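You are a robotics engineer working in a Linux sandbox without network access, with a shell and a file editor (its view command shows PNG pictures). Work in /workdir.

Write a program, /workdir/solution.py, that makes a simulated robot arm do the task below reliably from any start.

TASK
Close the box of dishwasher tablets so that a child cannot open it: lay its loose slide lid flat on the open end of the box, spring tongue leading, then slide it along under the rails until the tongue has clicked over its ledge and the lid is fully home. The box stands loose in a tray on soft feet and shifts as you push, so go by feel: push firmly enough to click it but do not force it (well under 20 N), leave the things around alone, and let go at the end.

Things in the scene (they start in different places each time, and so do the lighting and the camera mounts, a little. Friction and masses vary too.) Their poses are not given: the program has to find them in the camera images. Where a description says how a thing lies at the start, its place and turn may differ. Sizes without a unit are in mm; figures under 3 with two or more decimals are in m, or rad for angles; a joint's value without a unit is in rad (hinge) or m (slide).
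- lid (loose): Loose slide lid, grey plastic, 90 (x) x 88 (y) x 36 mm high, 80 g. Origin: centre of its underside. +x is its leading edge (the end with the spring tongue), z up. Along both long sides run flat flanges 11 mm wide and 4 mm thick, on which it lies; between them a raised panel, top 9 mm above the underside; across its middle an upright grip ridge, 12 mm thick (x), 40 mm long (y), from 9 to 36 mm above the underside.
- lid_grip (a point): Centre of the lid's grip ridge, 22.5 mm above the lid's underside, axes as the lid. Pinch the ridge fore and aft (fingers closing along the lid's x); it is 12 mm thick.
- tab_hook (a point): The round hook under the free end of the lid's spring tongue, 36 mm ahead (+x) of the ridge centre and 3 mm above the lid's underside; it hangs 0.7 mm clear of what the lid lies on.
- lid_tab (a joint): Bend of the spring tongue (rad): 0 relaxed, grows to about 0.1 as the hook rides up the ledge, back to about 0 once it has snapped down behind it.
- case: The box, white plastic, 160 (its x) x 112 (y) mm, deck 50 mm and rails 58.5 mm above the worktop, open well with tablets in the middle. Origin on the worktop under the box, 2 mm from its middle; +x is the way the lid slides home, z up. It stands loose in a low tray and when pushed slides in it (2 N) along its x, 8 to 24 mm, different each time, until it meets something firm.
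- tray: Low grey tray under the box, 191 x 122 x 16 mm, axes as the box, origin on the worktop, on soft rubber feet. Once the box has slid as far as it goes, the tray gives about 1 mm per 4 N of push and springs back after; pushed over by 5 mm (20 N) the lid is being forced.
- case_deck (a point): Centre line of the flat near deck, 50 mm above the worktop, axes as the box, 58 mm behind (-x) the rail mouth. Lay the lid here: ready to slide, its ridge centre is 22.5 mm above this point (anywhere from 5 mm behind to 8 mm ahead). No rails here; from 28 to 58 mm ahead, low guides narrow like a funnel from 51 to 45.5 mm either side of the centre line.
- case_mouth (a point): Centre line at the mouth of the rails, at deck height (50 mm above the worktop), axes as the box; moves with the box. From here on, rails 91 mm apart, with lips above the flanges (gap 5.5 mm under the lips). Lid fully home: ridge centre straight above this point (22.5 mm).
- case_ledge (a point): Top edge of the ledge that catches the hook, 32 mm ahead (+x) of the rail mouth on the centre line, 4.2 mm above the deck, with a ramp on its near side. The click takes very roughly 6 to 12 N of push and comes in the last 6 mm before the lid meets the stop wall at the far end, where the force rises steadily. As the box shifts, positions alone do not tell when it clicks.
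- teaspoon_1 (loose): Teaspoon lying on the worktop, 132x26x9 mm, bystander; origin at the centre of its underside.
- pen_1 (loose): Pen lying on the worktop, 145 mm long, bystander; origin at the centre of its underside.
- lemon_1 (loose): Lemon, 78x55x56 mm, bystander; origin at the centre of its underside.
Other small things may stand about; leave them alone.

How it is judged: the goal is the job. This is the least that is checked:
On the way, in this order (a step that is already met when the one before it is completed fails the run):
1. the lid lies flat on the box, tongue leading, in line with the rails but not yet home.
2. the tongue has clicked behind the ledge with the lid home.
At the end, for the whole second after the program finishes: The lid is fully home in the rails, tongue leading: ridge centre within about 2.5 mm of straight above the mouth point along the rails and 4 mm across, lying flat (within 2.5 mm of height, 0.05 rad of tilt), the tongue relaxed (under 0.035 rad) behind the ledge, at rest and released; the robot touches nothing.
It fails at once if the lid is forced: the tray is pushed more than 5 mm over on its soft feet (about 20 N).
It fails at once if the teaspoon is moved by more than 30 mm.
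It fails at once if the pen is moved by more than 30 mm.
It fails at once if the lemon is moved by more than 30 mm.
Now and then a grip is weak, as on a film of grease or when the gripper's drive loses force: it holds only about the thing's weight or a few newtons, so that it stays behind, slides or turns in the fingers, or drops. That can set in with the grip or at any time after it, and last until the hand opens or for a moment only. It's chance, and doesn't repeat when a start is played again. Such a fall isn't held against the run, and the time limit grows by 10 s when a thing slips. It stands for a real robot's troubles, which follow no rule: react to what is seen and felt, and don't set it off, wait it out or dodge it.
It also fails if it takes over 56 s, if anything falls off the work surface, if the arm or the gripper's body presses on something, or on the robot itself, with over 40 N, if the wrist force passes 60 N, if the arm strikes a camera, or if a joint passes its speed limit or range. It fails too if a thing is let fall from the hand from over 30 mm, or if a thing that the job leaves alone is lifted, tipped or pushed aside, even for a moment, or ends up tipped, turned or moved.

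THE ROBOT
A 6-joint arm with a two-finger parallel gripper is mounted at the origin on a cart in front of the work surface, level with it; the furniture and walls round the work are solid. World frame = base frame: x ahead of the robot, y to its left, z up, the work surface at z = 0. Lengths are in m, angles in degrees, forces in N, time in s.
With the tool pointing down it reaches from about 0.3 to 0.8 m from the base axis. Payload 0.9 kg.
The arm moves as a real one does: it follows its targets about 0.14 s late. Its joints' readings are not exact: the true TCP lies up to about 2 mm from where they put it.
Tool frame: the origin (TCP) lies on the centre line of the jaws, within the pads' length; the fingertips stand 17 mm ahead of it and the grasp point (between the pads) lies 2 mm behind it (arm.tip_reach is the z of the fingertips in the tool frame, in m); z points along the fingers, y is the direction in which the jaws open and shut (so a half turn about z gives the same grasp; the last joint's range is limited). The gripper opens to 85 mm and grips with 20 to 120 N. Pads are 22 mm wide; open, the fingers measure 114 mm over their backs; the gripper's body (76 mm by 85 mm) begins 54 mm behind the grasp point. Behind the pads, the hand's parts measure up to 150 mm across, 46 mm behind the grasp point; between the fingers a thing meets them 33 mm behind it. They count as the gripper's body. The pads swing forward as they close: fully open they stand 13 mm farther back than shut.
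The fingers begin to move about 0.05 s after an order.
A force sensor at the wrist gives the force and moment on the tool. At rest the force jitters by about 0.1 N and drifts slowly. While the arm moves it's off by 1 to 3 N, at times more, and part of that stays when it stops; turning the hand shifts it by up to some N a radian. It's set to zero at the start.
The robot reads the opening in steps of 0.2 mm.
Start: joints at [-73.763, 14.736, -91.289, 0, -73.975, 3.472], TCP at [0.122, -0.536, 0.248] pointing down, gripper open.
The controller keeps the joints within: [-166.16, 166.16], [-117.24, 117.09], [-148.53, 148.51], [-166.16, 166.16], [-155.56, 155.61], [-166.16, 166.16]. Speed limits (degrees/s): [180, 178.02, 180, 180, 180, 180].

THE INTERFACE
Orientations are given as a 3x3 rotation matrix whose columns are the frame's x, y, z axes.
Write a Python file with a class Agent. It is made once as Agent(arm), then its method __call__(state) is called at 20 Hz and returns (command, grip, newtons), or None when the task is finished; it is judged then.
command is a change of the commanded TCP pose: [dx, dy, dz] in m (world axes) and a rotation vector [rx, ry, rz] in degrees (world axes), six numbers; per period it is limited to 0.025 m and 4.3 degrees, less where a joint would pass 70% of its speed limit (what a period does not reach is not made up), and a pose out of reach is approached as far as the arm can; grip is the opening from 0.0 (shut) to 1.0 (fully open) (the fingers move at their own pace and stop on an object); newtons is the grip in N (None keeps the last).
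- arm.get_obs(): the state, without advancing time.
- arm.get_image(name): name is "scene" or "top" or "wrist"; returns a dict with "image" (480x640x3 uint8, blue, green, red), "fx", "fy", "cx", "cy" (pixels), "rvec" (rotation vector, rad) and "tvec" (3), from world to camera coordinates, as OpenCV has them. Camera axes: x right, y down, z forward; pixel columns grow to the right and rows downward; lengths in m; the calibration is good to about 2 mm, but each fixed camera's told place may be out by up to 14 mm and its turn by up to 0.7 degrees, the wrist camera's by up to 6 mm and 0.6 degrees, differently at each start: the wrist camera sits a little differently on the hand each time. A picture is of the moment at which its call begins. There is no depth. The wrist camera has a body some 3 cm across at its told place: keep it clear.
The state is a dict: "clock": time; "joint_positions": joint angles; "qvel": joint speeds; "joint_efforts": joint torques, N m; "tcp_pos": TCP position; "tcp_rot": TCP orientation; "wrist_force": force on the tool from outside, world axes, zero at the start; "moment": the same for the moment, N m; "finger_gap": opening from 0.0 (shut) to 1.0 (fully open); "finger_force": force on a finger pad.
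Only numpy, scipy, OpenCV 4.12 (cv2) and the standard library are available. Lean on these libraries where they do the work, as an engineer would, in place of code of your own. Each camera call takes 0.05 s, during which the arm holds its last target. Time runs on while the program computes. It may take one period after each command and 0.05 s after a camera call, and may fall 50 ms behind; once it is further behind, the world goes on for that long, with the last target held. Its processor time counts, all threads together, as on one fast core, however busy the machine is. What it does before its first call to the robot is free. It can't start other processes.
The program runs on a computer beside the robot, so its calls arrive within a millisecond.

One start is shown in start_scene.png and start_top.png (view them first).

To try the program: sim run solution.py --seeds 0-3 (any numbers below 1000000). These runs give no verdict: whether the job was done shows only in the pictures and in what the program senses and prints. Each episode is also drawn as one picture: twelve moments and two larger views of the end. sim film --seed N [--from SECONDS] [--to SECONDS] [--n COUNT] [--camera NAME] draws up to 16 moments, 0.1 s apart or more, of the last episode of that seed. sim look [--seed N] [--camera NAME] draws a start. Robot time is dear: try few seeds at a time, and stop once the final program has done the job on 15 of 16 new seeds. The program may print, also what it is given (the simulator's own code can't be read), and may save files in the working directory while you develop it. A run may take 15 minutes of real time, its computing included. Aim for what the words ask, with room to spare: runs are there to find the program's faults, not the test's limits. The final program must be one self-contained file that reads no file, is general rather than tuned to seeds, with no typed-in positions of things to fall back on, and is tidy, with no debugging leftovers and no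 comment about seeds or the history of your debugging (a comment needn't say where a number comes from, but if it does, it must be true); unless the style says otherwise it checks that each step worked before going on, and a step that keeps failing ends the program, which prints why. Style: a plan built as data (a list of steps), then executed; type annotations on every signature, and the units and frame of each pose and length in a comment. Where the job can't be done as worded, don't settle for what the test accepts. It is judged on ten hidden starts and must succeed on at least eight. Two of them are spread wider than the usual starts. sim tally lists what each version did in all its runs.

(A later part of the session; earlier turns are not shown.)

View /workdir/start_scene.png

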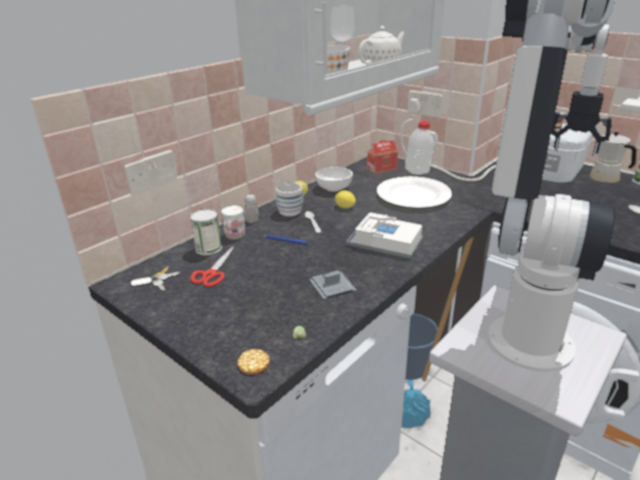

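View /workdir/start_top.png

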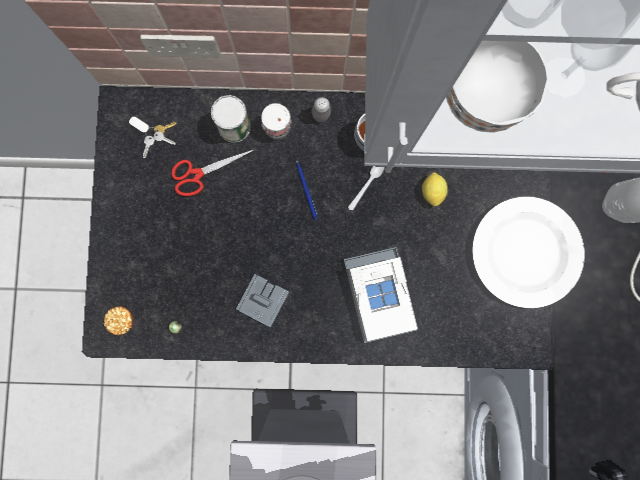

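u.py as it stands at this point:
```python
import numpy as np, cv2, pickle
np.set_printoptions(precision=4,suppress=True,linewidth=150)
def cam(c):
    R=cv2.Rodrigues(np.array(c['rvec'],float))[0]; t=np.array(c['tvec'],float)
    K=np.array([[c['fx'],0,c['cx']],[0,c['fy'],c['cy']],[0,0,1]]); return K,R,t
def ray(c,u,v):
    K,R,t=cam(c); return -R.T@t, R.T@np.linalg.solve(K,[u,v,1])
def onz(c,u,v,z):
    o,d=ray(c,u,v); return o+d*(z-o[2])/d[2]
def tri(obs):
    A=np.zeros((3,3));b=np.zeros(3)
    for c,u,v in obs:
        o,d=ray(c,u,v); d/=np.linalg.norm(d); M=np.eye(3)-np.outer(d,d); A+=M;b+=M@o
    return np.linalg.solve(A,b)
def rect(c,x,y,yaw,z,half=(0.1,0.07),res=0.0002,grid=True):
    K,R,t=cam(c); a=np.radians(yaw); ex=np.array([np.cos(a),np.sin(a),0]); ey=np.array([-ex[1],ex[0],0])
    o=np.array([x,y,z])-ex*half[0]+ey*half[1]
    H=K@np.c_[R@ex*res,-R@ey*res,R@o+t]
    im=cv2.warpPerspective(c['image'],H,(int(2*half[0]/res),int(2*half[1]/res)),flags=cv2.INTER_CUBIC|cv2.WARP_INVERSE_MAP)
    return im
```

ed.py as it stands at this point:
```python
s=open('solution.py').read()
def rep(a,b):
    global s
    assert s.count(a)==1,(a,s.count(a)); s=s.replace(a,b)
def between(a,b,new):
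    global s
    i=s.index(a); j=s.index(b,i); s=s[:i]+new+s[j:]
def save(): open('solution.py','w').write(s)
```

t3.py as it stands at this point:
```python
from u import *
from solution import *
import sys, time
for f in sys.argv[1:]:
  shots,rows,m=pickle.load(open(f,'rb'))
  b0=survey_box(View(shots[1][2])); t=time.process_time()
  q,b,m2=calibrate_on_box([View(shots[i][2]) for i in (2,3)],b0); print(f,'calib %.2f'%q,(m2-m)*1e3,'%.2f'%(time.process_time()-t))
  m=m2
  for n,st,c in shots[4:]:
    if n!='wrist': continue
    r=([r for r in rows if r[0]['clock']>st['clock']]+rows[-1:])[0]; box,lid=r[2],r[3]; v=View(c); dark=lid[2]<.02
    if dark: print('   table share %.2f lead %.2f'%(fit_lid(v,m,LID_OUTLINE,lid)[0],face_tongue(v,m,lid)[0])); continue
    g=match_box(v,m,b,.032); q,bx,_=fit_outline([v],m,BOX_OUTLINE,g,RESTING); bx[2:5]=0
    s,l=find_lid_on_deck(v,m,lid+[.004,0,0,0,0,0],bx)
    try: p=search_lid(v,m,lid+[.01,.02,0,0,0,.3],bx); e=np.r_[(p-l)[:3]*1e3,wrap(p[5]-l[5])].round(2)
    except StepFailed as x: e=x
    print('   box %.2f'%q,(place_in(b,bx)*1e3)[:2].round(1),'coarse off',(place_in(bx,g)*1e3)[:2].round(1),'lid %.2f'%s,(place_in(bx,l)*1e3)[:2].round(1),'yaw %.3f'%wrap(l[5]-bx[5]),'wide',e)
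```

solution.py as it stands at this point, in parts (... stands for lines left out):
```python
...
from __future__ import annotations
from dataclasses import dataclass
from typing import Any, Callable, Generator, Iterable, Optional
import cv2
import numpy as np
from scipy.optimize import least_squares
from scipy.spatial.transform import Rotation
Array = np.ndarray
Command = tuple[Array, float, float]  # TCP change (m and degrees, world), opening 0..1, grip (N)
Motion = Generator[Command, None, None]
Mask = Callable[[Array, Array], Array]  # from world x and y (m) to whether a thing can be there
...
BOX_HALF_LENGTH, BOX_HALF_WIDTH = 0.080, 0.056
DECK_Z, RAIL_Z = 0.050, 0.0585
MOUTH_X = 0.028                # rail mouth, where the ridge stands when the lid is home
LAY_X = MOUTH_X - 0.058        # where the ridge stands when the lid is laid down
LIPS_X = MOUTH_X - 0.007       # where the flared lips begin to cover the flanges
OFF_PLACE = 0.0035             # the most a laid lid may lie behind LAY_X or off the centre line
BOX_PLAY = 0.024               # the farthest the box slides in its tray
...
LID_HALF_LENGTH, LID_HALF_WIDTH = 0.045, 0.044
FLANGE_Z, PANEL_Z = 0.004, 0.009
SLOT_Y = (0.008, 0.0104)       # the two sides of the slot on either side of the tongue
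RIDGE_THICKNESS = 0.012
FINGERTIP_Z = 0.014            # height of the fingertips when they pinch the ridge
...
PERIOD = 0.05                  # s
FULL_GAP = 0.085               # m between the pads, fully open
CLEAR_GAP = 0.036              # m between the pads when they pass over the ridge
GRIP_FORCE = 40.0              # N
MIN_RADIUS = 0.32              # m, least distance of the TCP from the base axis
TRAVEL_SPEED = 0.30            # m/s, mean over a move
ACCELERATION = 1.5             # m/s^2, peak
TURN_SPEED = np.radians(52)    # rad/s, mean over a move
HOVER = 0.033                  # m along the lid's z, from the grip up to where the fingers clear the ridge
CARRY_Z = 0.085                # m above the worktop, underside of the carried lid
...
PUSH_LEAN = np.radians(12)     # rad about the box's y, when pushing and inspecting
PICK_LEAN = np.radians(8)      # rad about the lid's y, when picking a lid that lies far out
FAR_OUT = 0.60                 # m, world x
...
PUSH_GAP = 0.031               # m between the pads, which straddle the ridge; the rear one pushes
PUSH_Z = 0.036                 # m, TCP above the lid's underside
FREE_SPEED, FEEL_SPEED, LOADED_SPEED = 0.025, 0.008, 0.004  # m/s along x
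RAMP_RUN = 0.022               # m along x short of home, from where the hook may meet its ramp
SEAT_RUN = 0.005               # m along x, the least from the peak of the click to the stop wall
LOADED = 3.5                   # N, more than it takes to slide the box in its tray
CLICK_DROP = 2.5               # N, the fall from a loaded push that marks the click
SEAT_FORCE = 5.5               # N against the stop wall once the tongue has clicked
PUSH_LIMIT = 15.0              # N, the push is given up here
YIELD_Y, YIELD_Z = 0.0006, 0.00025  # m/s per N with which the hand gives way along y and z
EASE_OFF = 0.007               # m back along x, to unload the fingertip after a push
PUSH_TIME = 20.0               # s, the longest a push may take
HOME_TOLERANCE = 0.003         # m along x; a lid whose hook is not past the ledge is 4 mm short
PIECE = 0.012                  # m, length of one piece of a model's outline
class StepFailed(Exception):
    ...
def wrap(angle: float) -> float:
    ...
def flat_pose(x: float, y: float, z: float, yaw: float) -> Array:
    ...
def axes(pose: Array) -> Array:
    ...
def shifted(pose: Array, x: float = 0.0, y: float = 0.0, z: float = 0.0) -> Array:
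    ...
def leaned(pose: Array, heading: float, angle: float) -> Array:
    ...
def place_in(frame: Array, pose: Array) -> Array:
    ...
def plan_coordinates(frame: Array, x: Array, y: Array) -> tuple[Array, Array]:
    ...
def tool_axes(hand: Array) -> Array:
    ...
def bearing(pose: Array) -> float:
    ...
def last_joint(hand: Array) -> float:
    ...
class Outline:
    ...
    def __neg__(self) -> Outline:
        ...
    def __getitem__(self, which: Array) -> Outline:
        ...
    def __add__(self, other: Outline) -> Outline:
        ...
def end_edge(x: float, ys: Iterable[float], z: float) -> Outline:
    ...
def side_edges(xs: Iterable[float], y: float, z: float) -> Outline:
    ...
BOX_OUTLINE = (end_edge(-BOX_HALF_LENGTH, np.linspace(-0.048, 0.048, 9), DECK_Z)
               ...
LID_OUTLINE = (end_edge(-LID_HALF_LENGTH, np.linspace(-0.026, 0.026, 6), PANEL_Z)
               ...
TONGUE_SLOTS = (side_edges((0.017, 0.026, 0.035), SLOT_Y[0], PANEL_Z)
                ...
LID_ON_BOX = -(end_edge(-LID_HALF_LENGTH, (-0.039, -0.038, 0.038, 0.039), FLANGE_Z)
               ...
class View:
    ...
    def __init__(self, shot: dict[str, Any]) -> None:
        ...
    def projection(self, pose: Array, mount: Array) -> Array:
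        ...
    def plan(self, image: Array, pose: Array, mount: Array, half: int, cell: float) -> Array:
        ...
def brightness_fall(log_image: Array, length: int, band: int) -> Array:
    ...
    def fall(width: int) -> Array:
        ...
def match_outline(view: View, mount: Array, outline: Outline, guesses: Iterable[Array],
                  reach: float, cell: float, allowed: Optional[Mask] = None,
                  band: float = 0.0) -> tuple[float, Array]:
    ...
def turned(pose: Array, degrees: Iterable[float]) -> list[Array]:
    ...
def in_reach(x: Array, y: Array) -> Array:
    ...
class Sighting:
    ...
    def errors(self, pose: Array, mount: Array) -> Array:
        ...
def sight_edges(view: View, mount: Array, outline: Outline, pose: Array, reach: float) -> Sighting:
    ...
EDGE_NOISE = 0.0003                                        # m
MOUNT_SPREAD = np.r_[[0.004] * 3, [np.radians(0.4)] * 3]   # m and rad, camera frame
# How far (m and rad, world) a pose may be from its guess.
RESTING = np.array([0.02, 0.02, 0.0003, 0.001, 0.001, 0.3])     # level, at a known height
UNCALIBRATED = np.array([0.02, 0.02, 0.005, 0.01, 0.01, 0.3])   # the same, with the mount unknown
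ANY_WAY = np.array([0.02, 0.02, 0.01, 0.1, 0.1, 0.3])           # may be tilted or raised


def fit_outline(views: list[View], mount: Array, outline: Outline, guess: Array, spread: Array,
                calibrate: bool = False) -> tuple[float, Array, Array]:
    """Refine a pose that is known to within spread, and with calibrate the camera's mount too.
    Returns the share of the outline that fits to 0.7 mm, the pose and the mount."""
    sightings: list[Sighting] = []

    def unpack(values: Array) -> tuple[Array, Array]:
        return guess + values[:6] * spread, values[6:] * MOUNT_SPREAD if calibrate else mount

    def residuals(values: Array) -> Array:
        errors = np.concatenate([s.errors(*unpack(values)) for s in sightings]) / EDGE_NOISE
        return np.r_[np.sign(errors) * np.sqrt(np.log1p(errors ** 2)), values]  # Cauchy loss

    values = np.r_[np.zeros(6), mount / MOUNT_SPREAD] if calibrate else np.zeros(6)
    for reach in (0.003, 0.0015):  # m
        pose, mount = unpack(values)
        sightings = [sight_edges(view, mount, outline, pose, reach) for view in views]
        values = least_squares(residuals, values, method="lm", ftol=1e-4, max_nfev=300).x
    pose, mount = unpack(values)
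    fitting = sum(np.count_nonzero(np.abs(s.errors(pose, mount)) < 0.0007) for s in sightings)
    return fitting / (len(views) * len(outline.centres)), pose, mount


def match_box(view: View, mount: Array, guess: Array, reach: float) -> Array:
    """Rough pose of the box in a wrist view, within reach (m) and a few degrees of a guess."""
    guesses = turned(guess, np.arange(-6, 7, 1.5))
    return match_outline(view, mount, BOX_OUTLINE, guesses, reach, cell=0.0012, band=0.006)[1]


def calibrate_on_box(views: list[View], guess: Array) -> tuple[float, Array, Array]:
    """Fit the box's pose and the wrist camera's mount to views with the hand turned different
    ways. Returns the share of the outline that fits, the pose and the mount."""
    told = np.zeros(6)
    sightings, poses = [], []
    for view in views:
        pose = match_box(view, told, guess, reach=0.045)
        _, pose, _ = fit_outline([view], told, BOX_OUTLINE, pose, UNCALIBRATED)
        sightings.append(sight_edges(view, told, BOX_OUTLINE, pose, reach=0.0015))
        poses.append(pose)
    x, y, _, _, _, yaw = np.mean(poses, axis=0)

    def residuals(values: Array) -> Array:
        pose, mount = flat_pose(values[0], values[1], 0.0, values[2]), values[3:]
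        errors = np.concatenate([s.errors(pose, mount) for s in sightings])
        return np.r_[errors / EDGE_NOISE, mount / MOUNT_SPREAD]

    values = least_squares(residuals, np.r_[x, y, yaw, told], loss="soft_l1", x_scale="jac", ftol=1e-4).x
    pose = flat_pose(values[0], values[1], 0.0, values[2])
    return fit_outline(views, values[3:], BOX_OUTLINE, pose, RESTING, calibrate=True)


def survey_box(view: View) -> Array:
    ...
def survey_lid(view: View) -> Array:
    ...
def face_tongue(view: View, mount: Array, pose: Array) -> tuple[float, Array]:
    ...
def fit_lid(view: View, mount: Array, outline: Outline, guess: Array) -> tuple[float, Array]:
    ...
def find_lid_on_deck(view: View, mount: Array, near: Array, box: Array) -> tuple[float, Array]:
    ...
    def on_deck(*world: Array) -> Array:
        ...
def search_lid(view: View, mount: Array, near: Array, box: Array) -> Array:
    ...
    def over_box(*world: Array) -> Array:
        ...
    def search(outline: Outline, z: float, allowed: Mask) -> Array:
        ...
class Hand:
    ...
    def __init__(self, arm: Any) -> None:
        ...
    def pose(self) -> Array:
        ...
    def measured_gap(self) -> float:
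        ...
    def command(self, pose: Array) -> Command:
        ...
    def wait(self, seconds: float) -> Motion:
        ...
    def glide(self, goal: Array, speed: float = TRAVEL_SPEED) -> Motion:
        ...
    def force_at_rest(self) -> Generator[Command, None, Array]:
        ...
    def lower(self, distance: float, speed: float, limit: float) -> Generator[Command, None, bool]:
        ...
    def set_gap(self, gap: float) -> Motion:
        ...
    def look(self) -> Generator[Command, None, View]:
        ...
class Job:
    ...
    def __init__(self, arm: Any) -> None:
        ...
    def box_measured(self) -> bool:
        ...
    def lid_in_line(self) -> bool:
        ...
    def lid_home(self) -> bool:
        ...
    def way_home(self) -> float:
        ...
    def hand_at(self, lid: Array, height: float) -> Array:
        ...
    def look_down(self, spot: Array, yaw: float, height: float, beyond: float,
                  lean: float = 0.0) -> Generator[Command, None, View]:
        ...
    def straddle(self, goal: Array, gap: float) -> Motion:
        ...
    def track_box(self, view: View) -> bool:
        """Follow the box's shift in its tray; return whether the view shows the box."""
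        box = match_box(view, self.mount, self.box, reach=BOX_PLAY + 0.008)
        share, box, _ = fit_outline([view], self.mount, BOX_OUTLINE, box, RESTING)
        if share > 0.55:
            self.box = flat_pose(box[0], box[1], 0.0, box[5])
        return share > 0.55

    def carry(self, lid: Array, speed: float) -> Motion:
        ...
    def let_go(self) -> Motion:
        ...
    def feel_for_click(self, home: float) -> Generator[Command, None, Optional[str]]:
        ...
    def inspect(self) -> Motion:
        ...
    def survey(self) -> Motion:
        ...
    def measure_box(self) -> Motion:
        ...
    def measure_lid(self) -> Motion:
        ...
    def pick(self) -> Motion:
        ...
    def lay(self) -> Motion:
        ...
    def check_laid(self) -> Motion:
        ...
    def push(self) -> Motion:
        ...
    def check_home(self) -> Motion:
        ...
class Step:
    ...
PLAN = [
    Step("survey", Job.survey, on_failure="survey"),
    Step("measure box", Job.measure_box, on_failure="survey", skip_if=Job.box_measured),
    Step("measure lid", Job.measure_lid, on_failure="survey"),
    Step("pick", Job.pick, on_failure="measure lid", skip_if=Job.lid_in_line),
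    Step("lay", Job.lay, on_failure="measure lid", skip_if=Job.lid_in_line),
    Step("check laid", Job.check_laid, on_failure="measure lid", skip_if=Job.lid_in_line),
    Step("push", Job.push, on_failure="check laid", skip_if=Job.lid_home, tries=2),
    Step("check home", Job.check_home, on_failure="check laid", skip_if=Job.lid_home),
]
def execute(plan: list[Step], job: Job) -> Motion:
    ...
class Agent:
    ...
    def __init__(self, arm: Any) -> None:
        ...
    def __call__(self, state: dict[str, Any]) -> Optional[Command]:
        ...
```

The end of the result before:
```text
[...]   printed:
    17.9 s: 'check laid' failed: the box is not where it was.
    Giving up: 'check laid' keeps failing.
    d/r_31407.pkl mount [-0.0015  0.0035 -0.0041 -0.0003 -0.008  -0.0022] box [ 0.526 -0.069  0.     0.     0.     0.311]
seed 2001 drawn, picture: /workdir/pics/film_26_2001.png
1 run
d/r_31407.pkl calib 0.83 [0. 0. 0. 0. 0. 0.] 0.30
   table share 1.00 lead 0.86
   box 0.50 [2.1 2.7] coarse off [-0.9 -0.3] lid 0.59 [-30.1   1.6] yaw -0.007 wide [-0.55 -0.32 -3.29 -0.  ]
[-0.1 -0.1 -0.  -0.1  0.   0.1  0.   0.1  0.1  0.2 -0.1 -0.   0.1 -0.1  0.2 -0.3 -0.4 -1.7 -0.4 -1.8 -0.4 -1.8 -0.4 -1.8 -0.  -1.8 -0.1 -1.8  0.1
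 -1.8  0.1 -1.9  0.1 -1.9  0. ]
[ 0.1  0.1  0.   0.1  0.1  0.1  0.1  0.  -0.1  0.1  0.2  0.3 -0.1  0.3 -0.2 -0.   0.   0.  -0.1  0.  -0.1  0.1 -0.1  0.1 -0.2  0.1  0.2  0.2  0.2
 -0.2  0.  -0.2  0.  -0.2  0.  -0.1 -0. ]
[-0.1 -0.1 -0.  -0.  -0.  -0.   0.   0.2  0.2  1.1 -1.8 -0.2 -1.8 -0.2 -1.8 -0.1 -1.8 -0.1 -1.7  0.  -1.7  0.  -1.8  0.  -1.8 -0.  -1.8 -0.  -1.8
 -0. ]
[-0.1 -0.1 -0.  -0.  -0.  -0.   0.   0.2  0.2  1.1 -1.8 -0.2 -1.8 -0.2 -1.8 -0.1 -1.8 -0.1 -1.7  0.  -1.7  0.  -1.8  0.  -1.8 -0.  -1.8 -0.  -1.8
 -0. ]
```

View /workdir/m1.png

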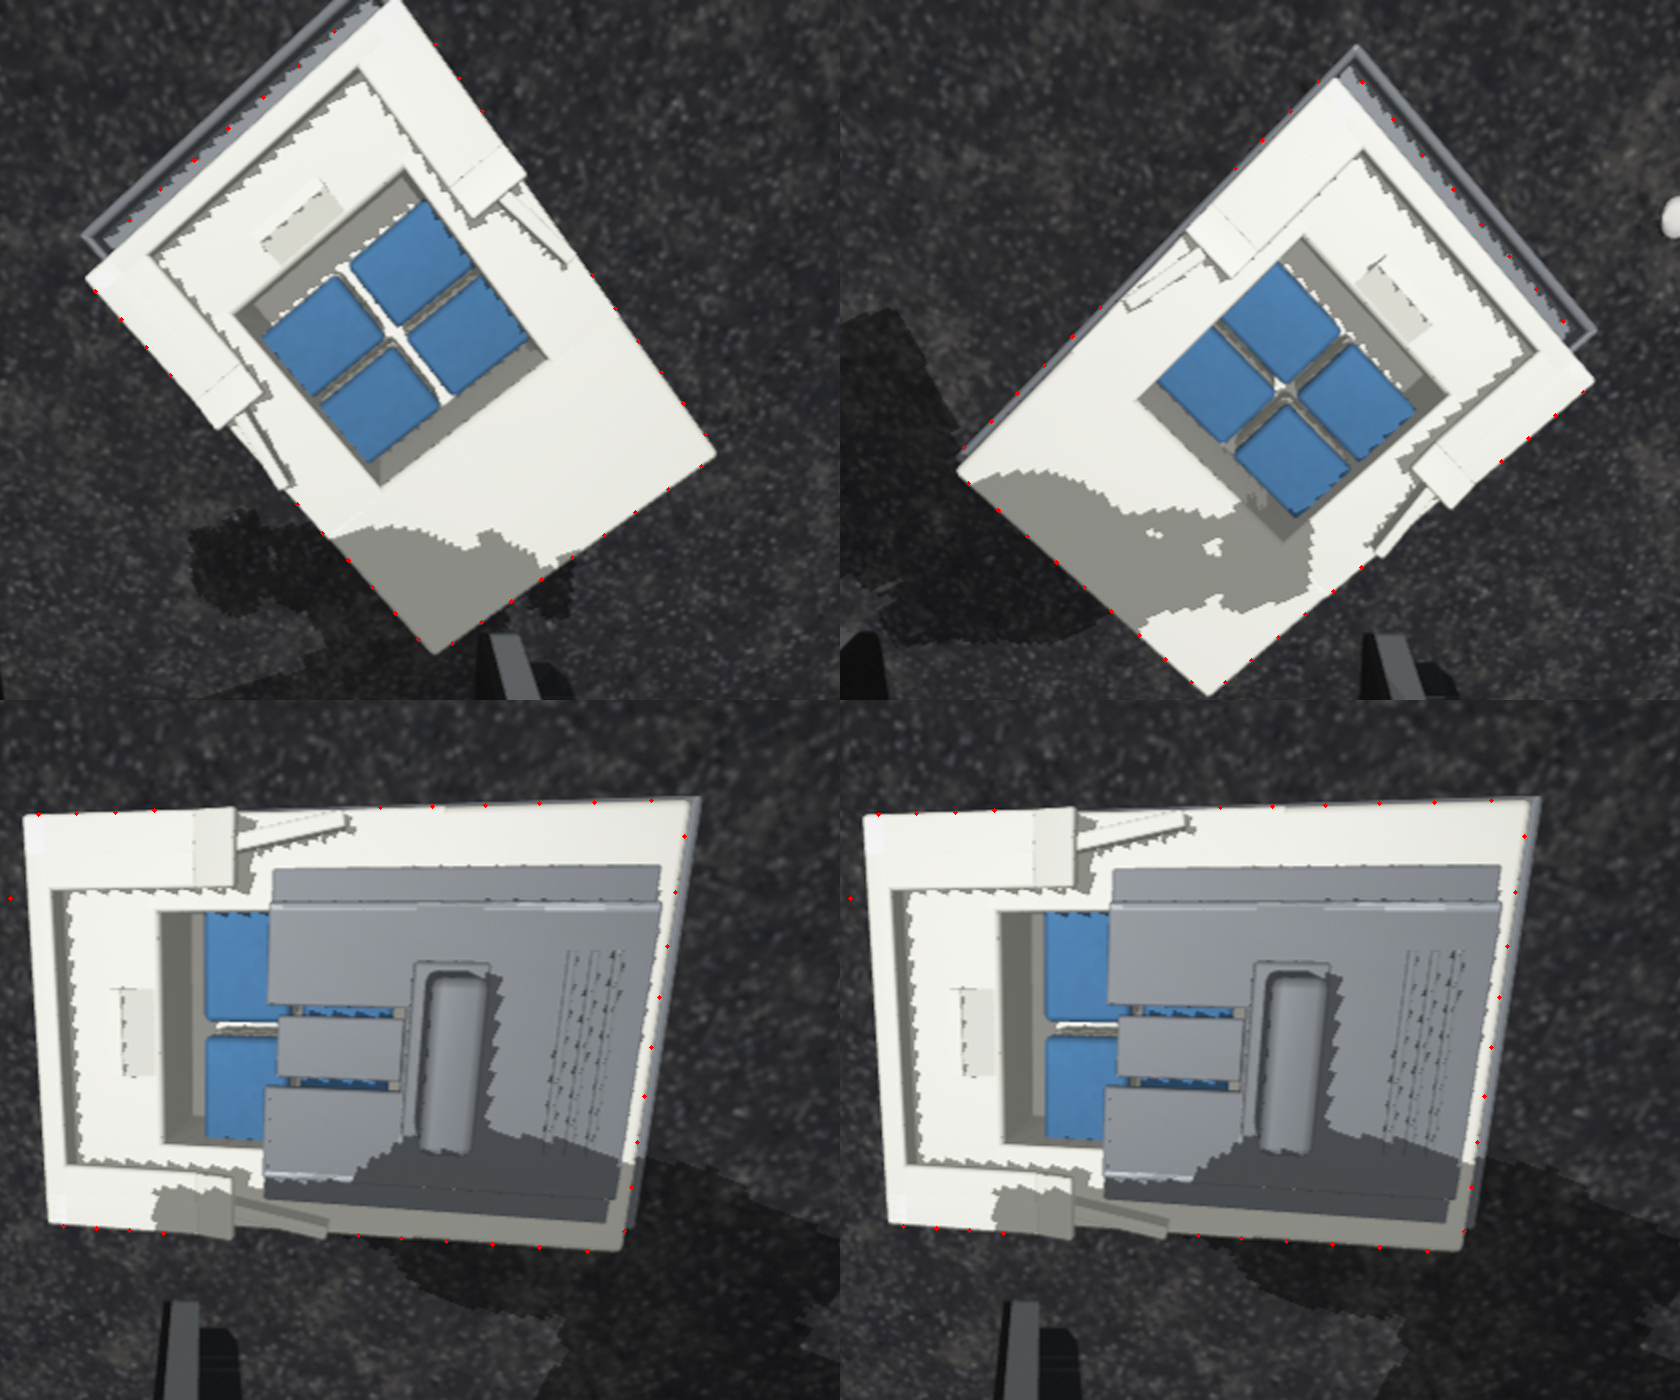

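```bash
cd /workdir; cat > bench.py <<'E'
from u import *
import solution as S, sys, glob, time, copy
from multiprocessing import Pool
def apply(v,m):
    v=copy.copy(v); R=cv2.Rodrigues(m[3:])[0]; v.rotation=R@v.rotation; v.translation=R@v.translation+m[:3]; return v
def one(f):
    cv2.setNumThreads(1); rng=np.random.default_rng(0)
    shots,rows,m=pickle.load(open(f,'rb')); b0=S.survey_box(S.View(shots[1][2])); V=[S.View(shots[i][2]) for i in (2,3)]
    q,b,m=S.calibrate_on_box(V,b0); V=[apply(v,m) for v in V]; res=[]; t=time.process_time()
    for k in range(25):
        e=np.r_[rng.uniform(-.005,.005,3),rng.uniform(-.008,.008,3)]
        W=[apply(v,e) for v in V]
        q2,b2,m2=S.calibrate_on_box(W,b+np.r_[rng.uniform(-.02,.02,2),0,0,0,rng.uniform(-.05,.05)])
        P=apply(W[0],m2).projection(b,np.zeros(6)); dz=(m2+e)[2]
        res.append([q2,np.linalg.norm(b2[:2]-b[:2])*1e3,abs(dz)*1e3])
    r=np.array(res); return f'{f} {q:.2f} {(m*1e3).round(1)} min share {r[:,0].min():.2f} max pos {r[:,1].max():.1f} max dz {r[:,2].max():.1f} bad {((r[:,1]>.8)|(r[:,2]>1)).sum()} t {(time.process_time()-t)/25:.2f}'
if __name__=='__main__':
    with Pool(4) as p: print('\n'.join(p.map(one,['d/s2.pkl']+sorted(glob.glob('d/r_[1-9]*.pkl')))))
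E
export OMP_NUM_THREADS=1; python3 bench.py
python3 - <<'E'
from ed import *
between("def fit_outline(","def match_box",'''def fit_outline(views: list[View], mount: Array, outline: Outline, guess: Array, spread: Array,
                reach: float = 0.003, calibrate: bool = False) -> tuple[float, Array, Array]:
    """Refine a pose that is known to within spread, and with calibrate the camera's mount too, from
    edges looked for within reach (m) and then ever closer. Returns the share of the outline that
    fits to 0.7 mm, the pose and the mount."""
    def unpack(values: Array) -> tuple[Array, Array]:
        return guess + values[:6] * spread, values[6:] * MOUNT_SPREAD if calibrate else mount

    def residuals(values: Array, sightings: list[Sighting], noise: float) -> Array:
        errors = np.concatenate([s.errors(*unpack(values)) for s in sightings]) / noise
        return np.r_[np.sign(errors) * np.sqrt(np.log1p(errors ** 2)), values]  # Cauchy loss

    values = np.r_[np.zeros(6), mount / MOUNT_SPREAD] if calibrate else np.zeros(6)
    while reach > 0.001:
        pose, mount = unpack(values)
        sightings = [sight_edges(view, mount, outline, pose, reach) for view in views]
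        values = least_squares(residuals, values, method="lm", ftol=1e-4, max_nfev=300,
                               args=(sightings, reach / 5)).x
        reach /= 2
    pose, mount = unpack(values)
    fitting = sum(np.count_nonzero(np.abs(s.errors(pose, mount)) < 0.0007) for s in sightings)
    return fitting / (len(views) * len(outline.centres)), pose, mount


''')
between("def match_box(","def calibrate_on_box",'''def find_box(view: View, mount: Array, guess: Array, reach: float, spread: Array) -> tuple[float, Array]:
    """The share of its outline that fits, and the pose, of the box in a wrist view, within reach
    (m) and a few degrees of a guess. The tray's edges run close beside the box's, so the fit starts
    from several places (m along the box's x) and the best is kept."""
    guesses = turned(guess, np.arange(-6, 7, 1.5))
    _, rough = match_outline(view, mount, BOX_OUTLINE, guesses, reach, cell=0.0012, band=0.006)
    fits = [fit_outline([view], mount, BOX_OUTLINE, shifted(rough, x), spread, reach=0.006)
            for x in (0.0, -0.004, 0.004)]
    return max(fits, key=lambda fit: fit[0])[:2]


''')
rep('''        pose = match_box(view, told, guess, reach=0.045)
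        _, pose, _ = fit_outline([view], told, BOX_OUTLINE, pose, UNCALIBRATED)
''','''        _, pose = find_box(view, told, guess, reach=0.045, spread=UNCALIBRATED)
''')
rep('''        box = match_box(view, self.mount, self.box, reach=BOX_PLAY + 0.008)
        share, box, _ = fit_outline([view], self.mount, BOX_OUTLINE, box, RESTING)
''','''        share, box = find_box(view, self.mount, self.box, reach=BOX_PLAY + 0.008, spread=RESTING)
''')
save()
E
echo; python3 bench.py
sed -i 's/g=match_box(v,m,b,.032); q,bx,_=fit_outline(\[v\],m,BOX_OUTLINE,g,RESTING)/q,bx=find_box(v,m,b,.032,RESTING); g=bx/' t3.py; python3 t3.py d/s2.pkl d/r_[1-9]*.pkl | cut -c1-110
```

```text
d/s2.pkl 0.99 [0.4 5.9 2.9 6.4 5.9 1.7] min share 0.70 max pos 3.9 max dz 10.0 bad 9 t 0.27
d/r_14488.pkl 0.93 [ 2.4 -2.1  2.3  9.5 -0.4 -0.4] min share 0.93 max pos 0.1 max dz 0.1 bad 0 t 0.23
d/r_31407.pkl 0.83 [-1.5  3.5 -4.1 -0.3 -8.  -2.2] min share 0.64 max pos 7.5 max dz 8.7 bad 19 t 0.27
d/r_40152.pkl 0.91 [-1.   5.2 -0.7  6.6  4.6  1.5] min share 0.78 max pos 3.1 max dz 0.3 bad 1 t 0.25
d/r_41349.pkl 0.99 [ 1.   1.   3.1  8.3  0.  -0.1] min share 0.80 max pos 4.5 max dz 0.7 bad 3 t 0.30
d/r_81936.pkl 1.00 [ 0.8  3.1 -3.   4.6  3.8  1.1] min share 0.82 max pos 6.9 max dz 1.8 bad 1 t 0.25
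d/r_87321.pkl 1.00 [-1.6  3.9  5.5  3.4  6.   2. ] min share 0.84 max pos 4.0 max dz 1.1 bad 6 t 0.23
d/r_87600.pkl 1.00 [0.3 3.5 0.9 8.3 2.7 0.8] min share 1.00 max pos 0.1 max dz 0.1 bad 0 t 0.22
d/r_90150.pkl 0.95 [ 1.1  1.6 -0.8  6.5 -2.5 -0.9] min share 0.76 max pos 7.4 max dz 0.3 bad 1 t 0.23
d/r_98327.pkl 0.93 [6.  0.6 0.5 9.3 3.3 0.3] min share 0.93 max pos 0.2 max dz 0.1 bad 0 t 0.22

d/s2.pkl 0.99 [0.3 5.9 2.9 6.5 6.  1.8] min share 0.99 max pos 0.1 max dz 0.1 bad 0 t 0.43
d/r_14488.pkl 0.93 [ 2.4 -2.1  2.3  9.6 -0.4 -0.4] min share 0.93 max pos 0.1 max dz 0.1 bad 0 t 0.44
d/r_31407.pkl 0.99 [-3.6  5.2  1.7  2.4 -1.7 -0.1] min share 0.99 max pos 0.1 max dz 0.1 bad 0 t 0.42
d/r_40152.pkl 0.91 [-1.   5.1 -0.7  6.6  4.6  1.5] min share 0.91 max pos 0.2 max dz 0.2 bad 0 t 0.48
d/r_41349.pkl 0.91 [ 1.8  2.3  3.  13.  -2.1 -0.9] min share 0.89 max pos 0.2 max dz 0.1 bad 0 t 0.55
d/r_81936.pkl 1.00 [ 0.8  3.1 -3.   4.4  3.8  1.1] min share 1.00 max pos 0.1 max dz 0.1 bad 0 t 0.42
d/r_87321.pkl 1.00 [-1.6  3.9  5.5  3.3  6.1  2.1] min share 1.00 max pos 0.1 max dz 0.1 bad 0 t 0.44
d/r_87600.pkl 1.00 [0.3 3.4 0.9 8.1 2.7 0.8] min share 1.00 max pos 0.1 max dz 0.1 bad 0 t 0.42
d/r_90150.pkl 0.95 [ 1.1  1.6 -0.8  6.5 -2.4 -0.9] min share 0.95 max pos 0.1 max dz 0.1 bad 0 t 0.38
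d/r_98327.pkl 0.93 [6.  0.6 0.5 9.3 3.2 0.2] min share 0.93 max pos 0.2 max dz 0.1 bad 0 t 0.38
d/s2.pkl calib 0.99 [-0.3345 -0.1067  0.1198 -0.3766  1.3693  0.4644] 0.46
   table share 1.00 lead 0.84
   box 1.00 [0.3 0.2] coarse off [0. 0.] lid 0.91 [-29.8   0.2] yaw -0.005 wide [ 0. -0.  0. -0.]
   box 1.00 [14.4  0.2] coarse off [0. 0.] lid 0.80 [17.8 -0.7] yaw -0.004 wide no lid, right way up, in the w
   box 1.00 [14.3  0.3] coarse off [0. 0.] lid 0.80 [27.6 -0.2] yaw 0.001 wide no lid, right way up, in the wr
d/r_14488.pkl calib 0.93 [-1.1765  0.4066  0.3237  3.4772 -3.3211 -0.8656] 0.39
   table share 1.00 lead 0.84
   box 0.84 [-0.5  0.6] coarse off [0. 0.] lid 1.00 [-31.    1.5] yaw -0.008 wide [ 0. -0.  0.  0.]
   box 0.89 [8.9 0.5] coarse off [0. 0.] lid 1.00 [27.3  0.7] yaw 0.001 wide no lid, right way up, in the wris
d/r_31407.pkl calib 0.99 [-2.1066  1.7028  5.8128  2.7206  6.2536  2.1834] 0.42
   table share 1.00 lead 0.88
   box 1.00 [-0.2  0.1] coarse off [0. 0.] lid 1.00 [-29.5   2. ] yaw -0.009 wide [ 0. -0.  0. -0.]
d/r_40152.pkl calib 0.91 [-0.0012 -0.0141  0.0002 -0.046   0.0121  0.0038] 0.43
   table share 1.00 lead 0.82
   table share 1.00 lead 0.87
   box 1.00 [-0.6  0.2] coarse off [0. 0.] lid 0.95 [-29.8  -0.1] yaw -0.002 wide [-0.02 -0.    0.    0.  ]
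   box 1.00 [16.6  0.2] coarse off [0. 0.] lid 1.00 [27.1 -0.6] yaw 0.000 wide no lid, right way up, in the wr
d/r_41349.pkl calib 0.91 [ 0.7484  1.337  -0.1202  4.6858 -2.0821 -0.7498] 0.47
   table share 1.00 lead 0.85
   table share 1.00 lead 0.84
   box 1.00 [ 0.1 -0.5] coarse off [0. 0.] lid 1.00 [-29.9  -0.5] yaw 0.004 wide [ 0.03  0.01  0.   -0.  ]
   box 1.00 [11.9 -0.4] coarse off [0. 0.] lid 1.00 [27.3  0.1] yaw -0.004 wide no lid, right way up, in the w
d/r_81936.pkl calib 1.00 [-0.1381 -0.3321  0.0113 -1.1075  0.4088  0.1462] 0.54
   table share 1.00 lead 0.83
   box 1.00 [-0.4  0.4] coarse off [0. 0.] lid 1.00 [-29.7   0.3] yaw 0.003 wide [-0.01  0.    0.    0.  ]
   box 1.00 [21.4  0.4] coarse off [0. 0.] lid 1.00 [27.4  0.6] yaw 0.003 wide no lid, right way up, in the wr
d/r_87321.pkl calib 1.00 [-0.0036 -0.0219  0.0022 -0.0668  0.0035  0.002 ] 0.51
   table share 1.00 lead 0.92
   box 0.97 [-0.4  0.1] coarse off [0. 0.] lid 1.00 [-29.9   0.5] yaw -0.006 wide [ 0.02 -0.    0.   -0.  ]
   box 0.97 [14.1  0.1] coarse off [0. 0.] lid 0.80 [27.4  1.2] yaw -0.000 wide no lid, right way up, in the w
d/r_87600.pkl calib 1.00 [ 0.0074 -0.0554 -0.0026 -0.2046 -0.0253 -0.0084] 0.37
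   table share 1.00 lead 0.94
   box 1.00 [-0.  -0.1] coarse off [0. 0.] lid 1.00 [-30.   -0.5] yaw 0.005 wide [ 0. -0.  0. -0.]
   box 1.00 [20.6 -0.1] coarse off [0. 0.] lid 1.00 [27.6  0.8] yaw -0.001 wide no lid, right way up, in the w
d/r_90150.pkl calib 0.95 [-0.027   0.0066 -0.0027  0.0221  0.0879  0.0306] 0.41
   table share 1.00 lead 0.93
   box 1.00 [-0.2  0.5] coarse off [0. 0.] lid 1.00 [-29.7   0.2] yaw -0.003 wide [ 0.02 -0.    0.    0.  ]
   box 1.00 [22.5  0.5] coarse off [0. 0.] lid 1.00 [27.7 -1.3] yaw 0.000 wide no lid, right way up, in the wr
d/r_98327.pkl calib 0.93 [ 0.0061  0.0016  0.0019  0.0008 -0.0232 -0.0076] 0.42
   table share 1.00 lead 0.94
   box 1.00 [-0.9 -0. ] coarse off [0. 0.] lid 1.00 [-29.5   0.4] yaw -0.007 wide [-0.02  0.    0.    0.  ]
   box 1.00 [8.4 0. ] coarse off [0. 0.] lid 1.00 [27.5 -1. ] yaw -0.003 wide no lid, right way up, in the wri
```

```bash
cd /workdir; sim run solution.py --seeds 3000-3007 | grep -v drawn; sim run solution.py --seeds 3008-3015 | grep -v drawn
```

```text
seed 3000: ran (31.12 s, 0.68 s of it while the program computed)
  peaks (forces smoothed over 0.04 s; joint_speed as a share of its limit): {'wrist_N': 10.29, 'joint_speed': 0.45}
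  printed:
    Clicked at 7.6 N, seated with 5.7 N.
    The box is closed: the lid is seen 0.8 mm from home.
seed 3001: ran (29.36 s, 0.66 s of it while the program computed)
  peaks (forces smoothed over 0.04 s; joint_speed as a share of its limit): {'wrist_N': 9.89, 'joint_speed': 0.45}
  printed:
    Clicked at 7.5 N, seated with 5.8 N.
    The box is closed: the lid is seen 0.6 mm from home.
seed 3002: ran (29.57 s, 0.67 s of it while the program computed)
  peaks (forces smoothed over 0.04 s; joint_speed as a share of its limit): {'wrist_N': 10.86, 'joint_speed': 0.45}
  printed:
    Clicked at 6.4 N, seated with 6.0 N.
    The box is closed: the lid is seen 0.8 mm from home.
seed 3003: ran (30.45 s, 0.4 s of it while the program computed)
  peaks (forces smoothed over 0.04 s; joint_speed as a share of its limit): {'wrist_N': 7.89, 'joint_speed': 0.44}
  printed:
    Clicked at 5.6 N, seated with 5.7 N.
    The box is closed: the lid is seen 0.5 mm from home.
seed 3004: ran (28.87 s, 0.38 s of it while the program computed)
  peaks (forces smoothed over 0.04 s; joint_speed as a share of its limit): {'wrist_N': 10.12, 'joint_speed': 0.44}
  printed:
    Clicked at 6.7 N, seated with 5.6 N.
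    The box is closed: the lid is seen 0.4 mm from home.
seed 3005: ran (27.82 s, 0.78 s of it while the program computed)
  peaks (forces smoothed over 0.04 s; joint_speed as a share of its limit): {'wrist_N': 9.8, 'joint_speed': 0.44}
  printed:
    Clicked at 7.0 N, seated with 5.7 N.
    The box is closed: the lid is seen 0.6 mm from home.
seed 3006: ran (27.7 s, 0.7 s of it while the program computed)
  peaks (forces smoothed over 0.04 s; joint_speed as a share of its limit): {'wrist_N': 7.11, 'joint_speed': 0.44}
  printed:
    Clicked at 5.8 N, seated with 5.7 N.
    The box is closed: the lid is seen 0.3 mm from home.
seed 3007: ran (28.6 s, 0.8 s of it while the program computed)
  peaks (forces smoothed over 0.04 s; joint_speed as a share of its limit): {'wrist_N': 10.28, 'joint_speed': 0.5}
  printed:
    Clicked at 7.2 N, seated with 5.9 N.
    The box is closed: the lid is seen 0.4 mm from home.
8 run
seed 3008: ran (29.98 s, 0.63 s of it while the program computed)
  peaks (forces smoothed over 0.04 s; joint_speed as a share of its limit): {'wrist_N': 10.74, 'joint_speed': 0.44}
  printed:
    Clicked at 6.6 N, seated with 5.7 N.
    The box is closed: the lid is seen 1.1 mm from home.
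seed 3009: ran (29.52 s, 0.52 s of it while the program computed)
  peaks (forces smoothed over 0.04 s; joint_speed as a share of its limit): {'wrist_N': 7.25, 'joint_speed': 0.44}
  printed:
    Clicked at 7.0 N, seated with 5.5 N.
    The box is closed: the lid is seen 0.4 mm from home.
seed 3010: ran (37.74 s, 0.69 s of it while the program computed)
  peaks (forces smoothed over 0.04 s; joint_speed as a share of its limit): {'wrist_N': 7.36, 'joint_speed': 0.45}
  printed:
    11.7 s: 'pick' failed: the lid slipped out of the fingers.
    Clicked at 6.4 N, seated with 5.8 N.
    The box is closed: the lid is seen 0.6 mm from home.
seed 3011: ran (29.4 s, 0.5 s of it while the program computed)
  peaks (forces smoothed over 0.04 s; joint_speed as a share of its limit): {'wrist_N': 8.54, 'joint_speed': 0.47}
  printed:
    Clicked at 7.4 N, seated with 5.6 N.
    The box is closed: the lid is seen 0.7 mm from home.
seed 3012: ran (28.42 s, 0.62 s of it while the program computed)
  peaks (forces smoothed over 0.04 s; joint_speed as a share of its limit): {'wrist_N': 7.32, 'joint_speed': 0.44}
  printed:
    Clicked at 5.9 N, seated with 6.0 N.
    The box is closed: the lid is seen 0.4 mm from home.
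seed 3013: ran (29.51 s, 1.16 s of it while the program computed)
  peaks (forces smoothed over 0.04 s; joint_speed as a share of its limit): {'wrist_N': 7.19, 'joint_speed': 0.44}
  printed:
    Clicked at 6.7 N, seated with 6.1 N.
    The box is closed: the lid is seen 0.4 mm from home.
seed 3014: ran (31.54 s, 1.19 s of it while the program computed)
  peaks (forces smoothed over 0.04 s; joint_speed as a share of its limit): {'wrist_N': 7.25, 'joint_speed': 0.44}
  printed:
    Clicked at 6.5 N, seated with 6.0 N.
    The box is closed: the lid is seen 0.7 mm from home.
seed 3015: ran (29.91 s, 0.61 s of it while the program computed)
  peaks (forces smoothed over 0.04 s; joint_speed as a share of its limit): {'wrist_N': 7.14, 'joint_speed': 0.44}
  printed:
    Clicked at 6.7 N, seated with 5.8 N.
    The box is closed: the lid is seen 0.5 mm from home.
8 run
```

```bash
cd /workdir; python3 -c "
import cv2,glob,numpy as np
t=[]
for s in range(3000,3016):
    im=cv2.imread(glob.glob(f'pics/film_*_{s}.png')[0])[700:980,:600]
    g=(im.min(2)>90).astype(np.uint8); g=cv2.morphologyEx(g,cv2.MORPH_OPEN,np.ones((15,15))); n,l,st,c=cv2.connectedComponentsWithStats(g); k=1+st[1:,4].argmax()
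    x=int(np.clip(st[k,0]+st[k,2]/2,200,400)); im=im[:,x-200:x+200].copy(); cv2.putText(im,str(s),(5,15),0,.5,(0,255,255)); t.append(im)
cv2.imwrite('m1.png',np.vstack([np.hstack(t[i:i+4]) for i in range(0,16,4)]))"; cp pics/film_*_3010.png m2.png; sim tally; grep -n "seed\|print(" solution.py
```

View /workdir/m1.png

View /workdir/m2.png

```text
version 1, probe.py: 1 runs, on seeds 0; peak wrist force 0 N, highest fall 0 mm, largest shift of a thing to be left alone 0 mm
version 2, probe.py: 1 runs, on seeds 0; peak wrist force 1 N, highest fall 0 mm, largest shift of a thing to be left alone 0 mm
version 3, dev.py: 1 runs, on seeds 0; peak wrist force 29 N, highest fall 0 mm, largest shift of a thing to be left alone 0 mm
version 4, dev.py: 1 runs, on seeds 0; peak wrist force 16 N, highest fall 0 mm, largest shift of a thing to be left alone 0 mm
version 5, dev.py: 5 runs, on seeds 1-5; peak wrist force 13 N, highest fall 0 mm, largest shift of a thing to be left alone 0 mm
version 6, dev.py: 2 runs, on seeds 5-6; peak wrist force 10 N, highest fall 0 mm, largest shift of a thing to be left alone 0 mm
version 7, dev.py: 6 runs, on seeds 106-111; peak wrist force 13 N, highest fall 0 mm, largest shift of a thing to be left alone 0 mm
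version 8, solution.py: 8 runs, on seeds 2000-2007; peak wrist force 12 N, highest fall 0 mm, largest shift of a thing to be left alone 0 mm
version 9, dev.py: 1 runs, on seeds 2001; peak wrist force 6 N, highest fall 0 mm, largest shift of a thing to be left alone 0 mm
version 10, solution.py as it stands: 16 runs, on seeds 3000-3015; peak wrist force 11 N, highest fall 30 mm, largest shift of a thing to be left alone 0 mm
655:                        print(f"Clicked at {peak:.1f} N, seated with {push:.1f} N.")
794:            print(f"{job.hand.state['clock']:.1f} s: '{step.name}' failed: {reason}.")
796:                print(f"Giving up: '{step.name}' keeps failing.")
800:    print(f"The box is closed: the lid is seen {1000 * abs(job.way_home()):.1f} mm from home.")
```

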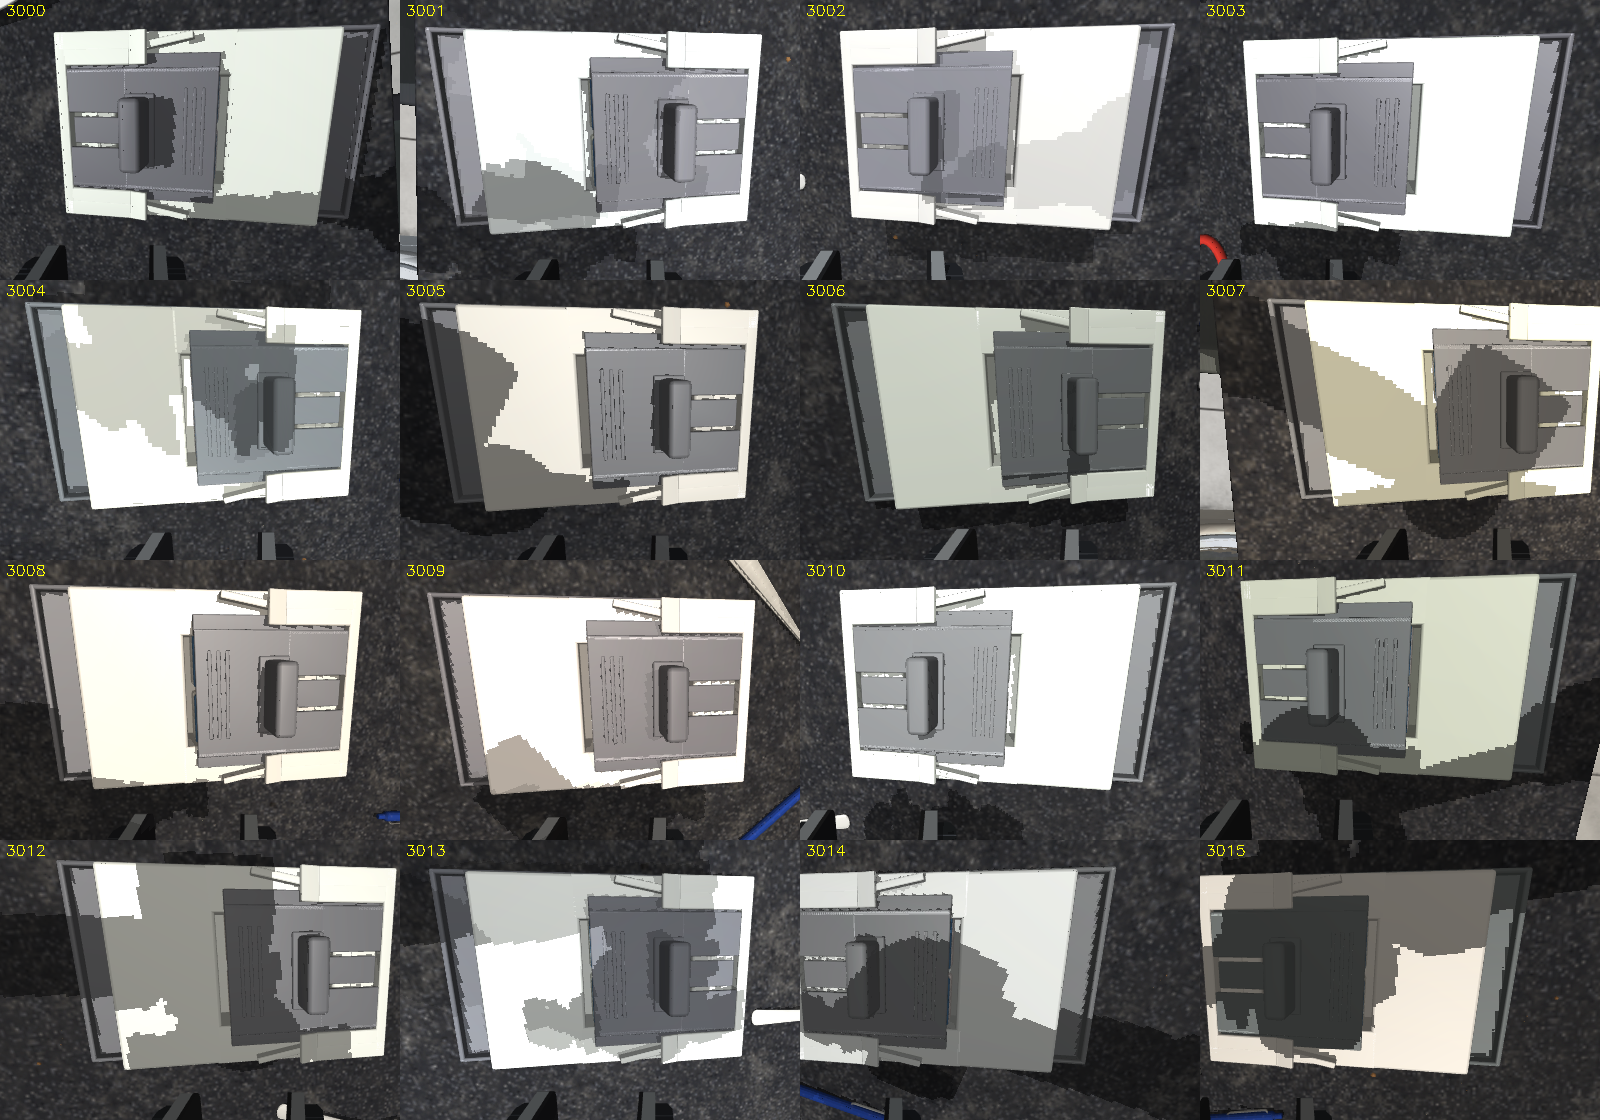

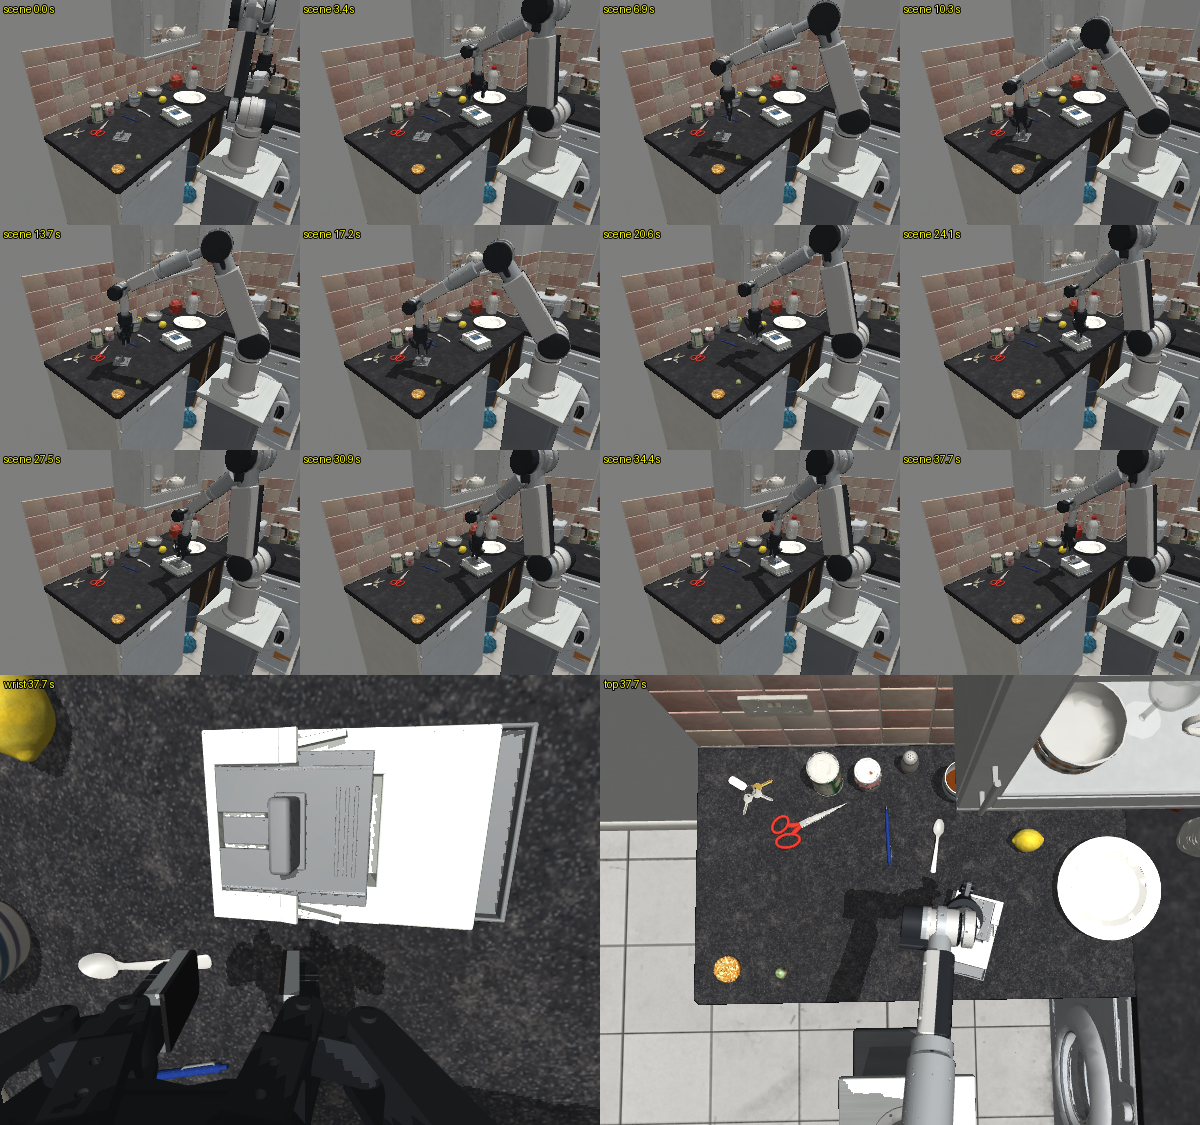

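```bash
cd /workdir; f=$(sim film --seed 3010 --from 11.0 --to 12.1 --n 12 --camera wrist | awk '{print $2}'); cp $f m1.png; rm -rf __pycache__ dev.py v1_pinch.py
```

View /workdir/m1.png

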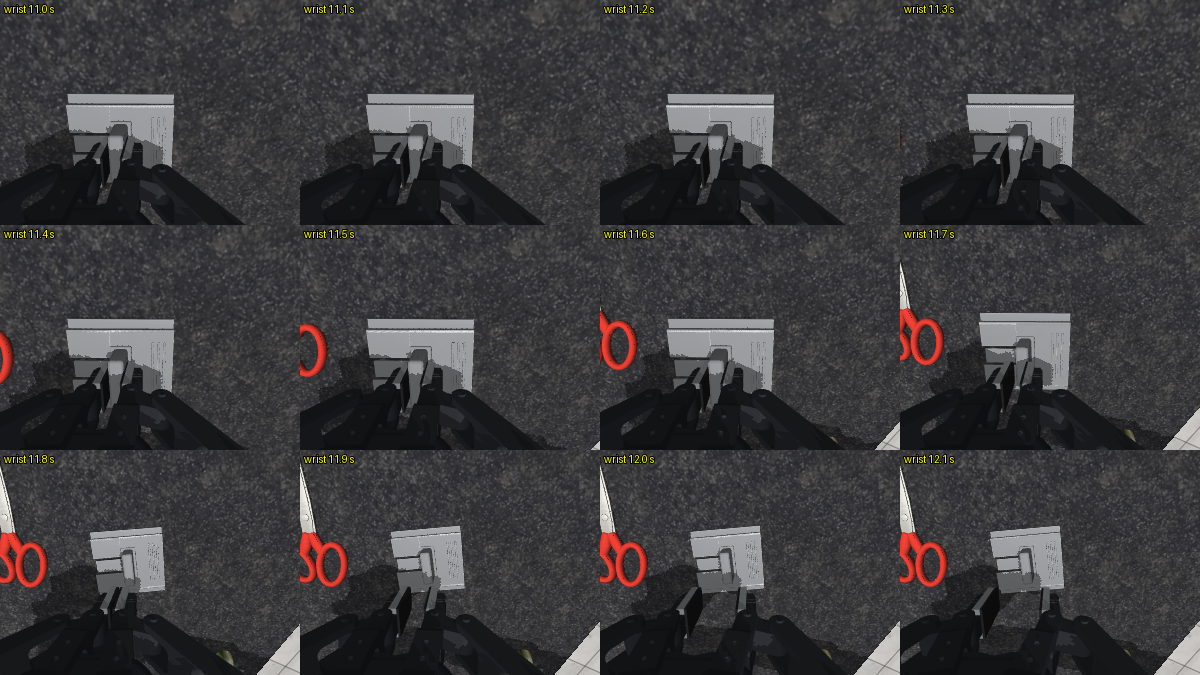

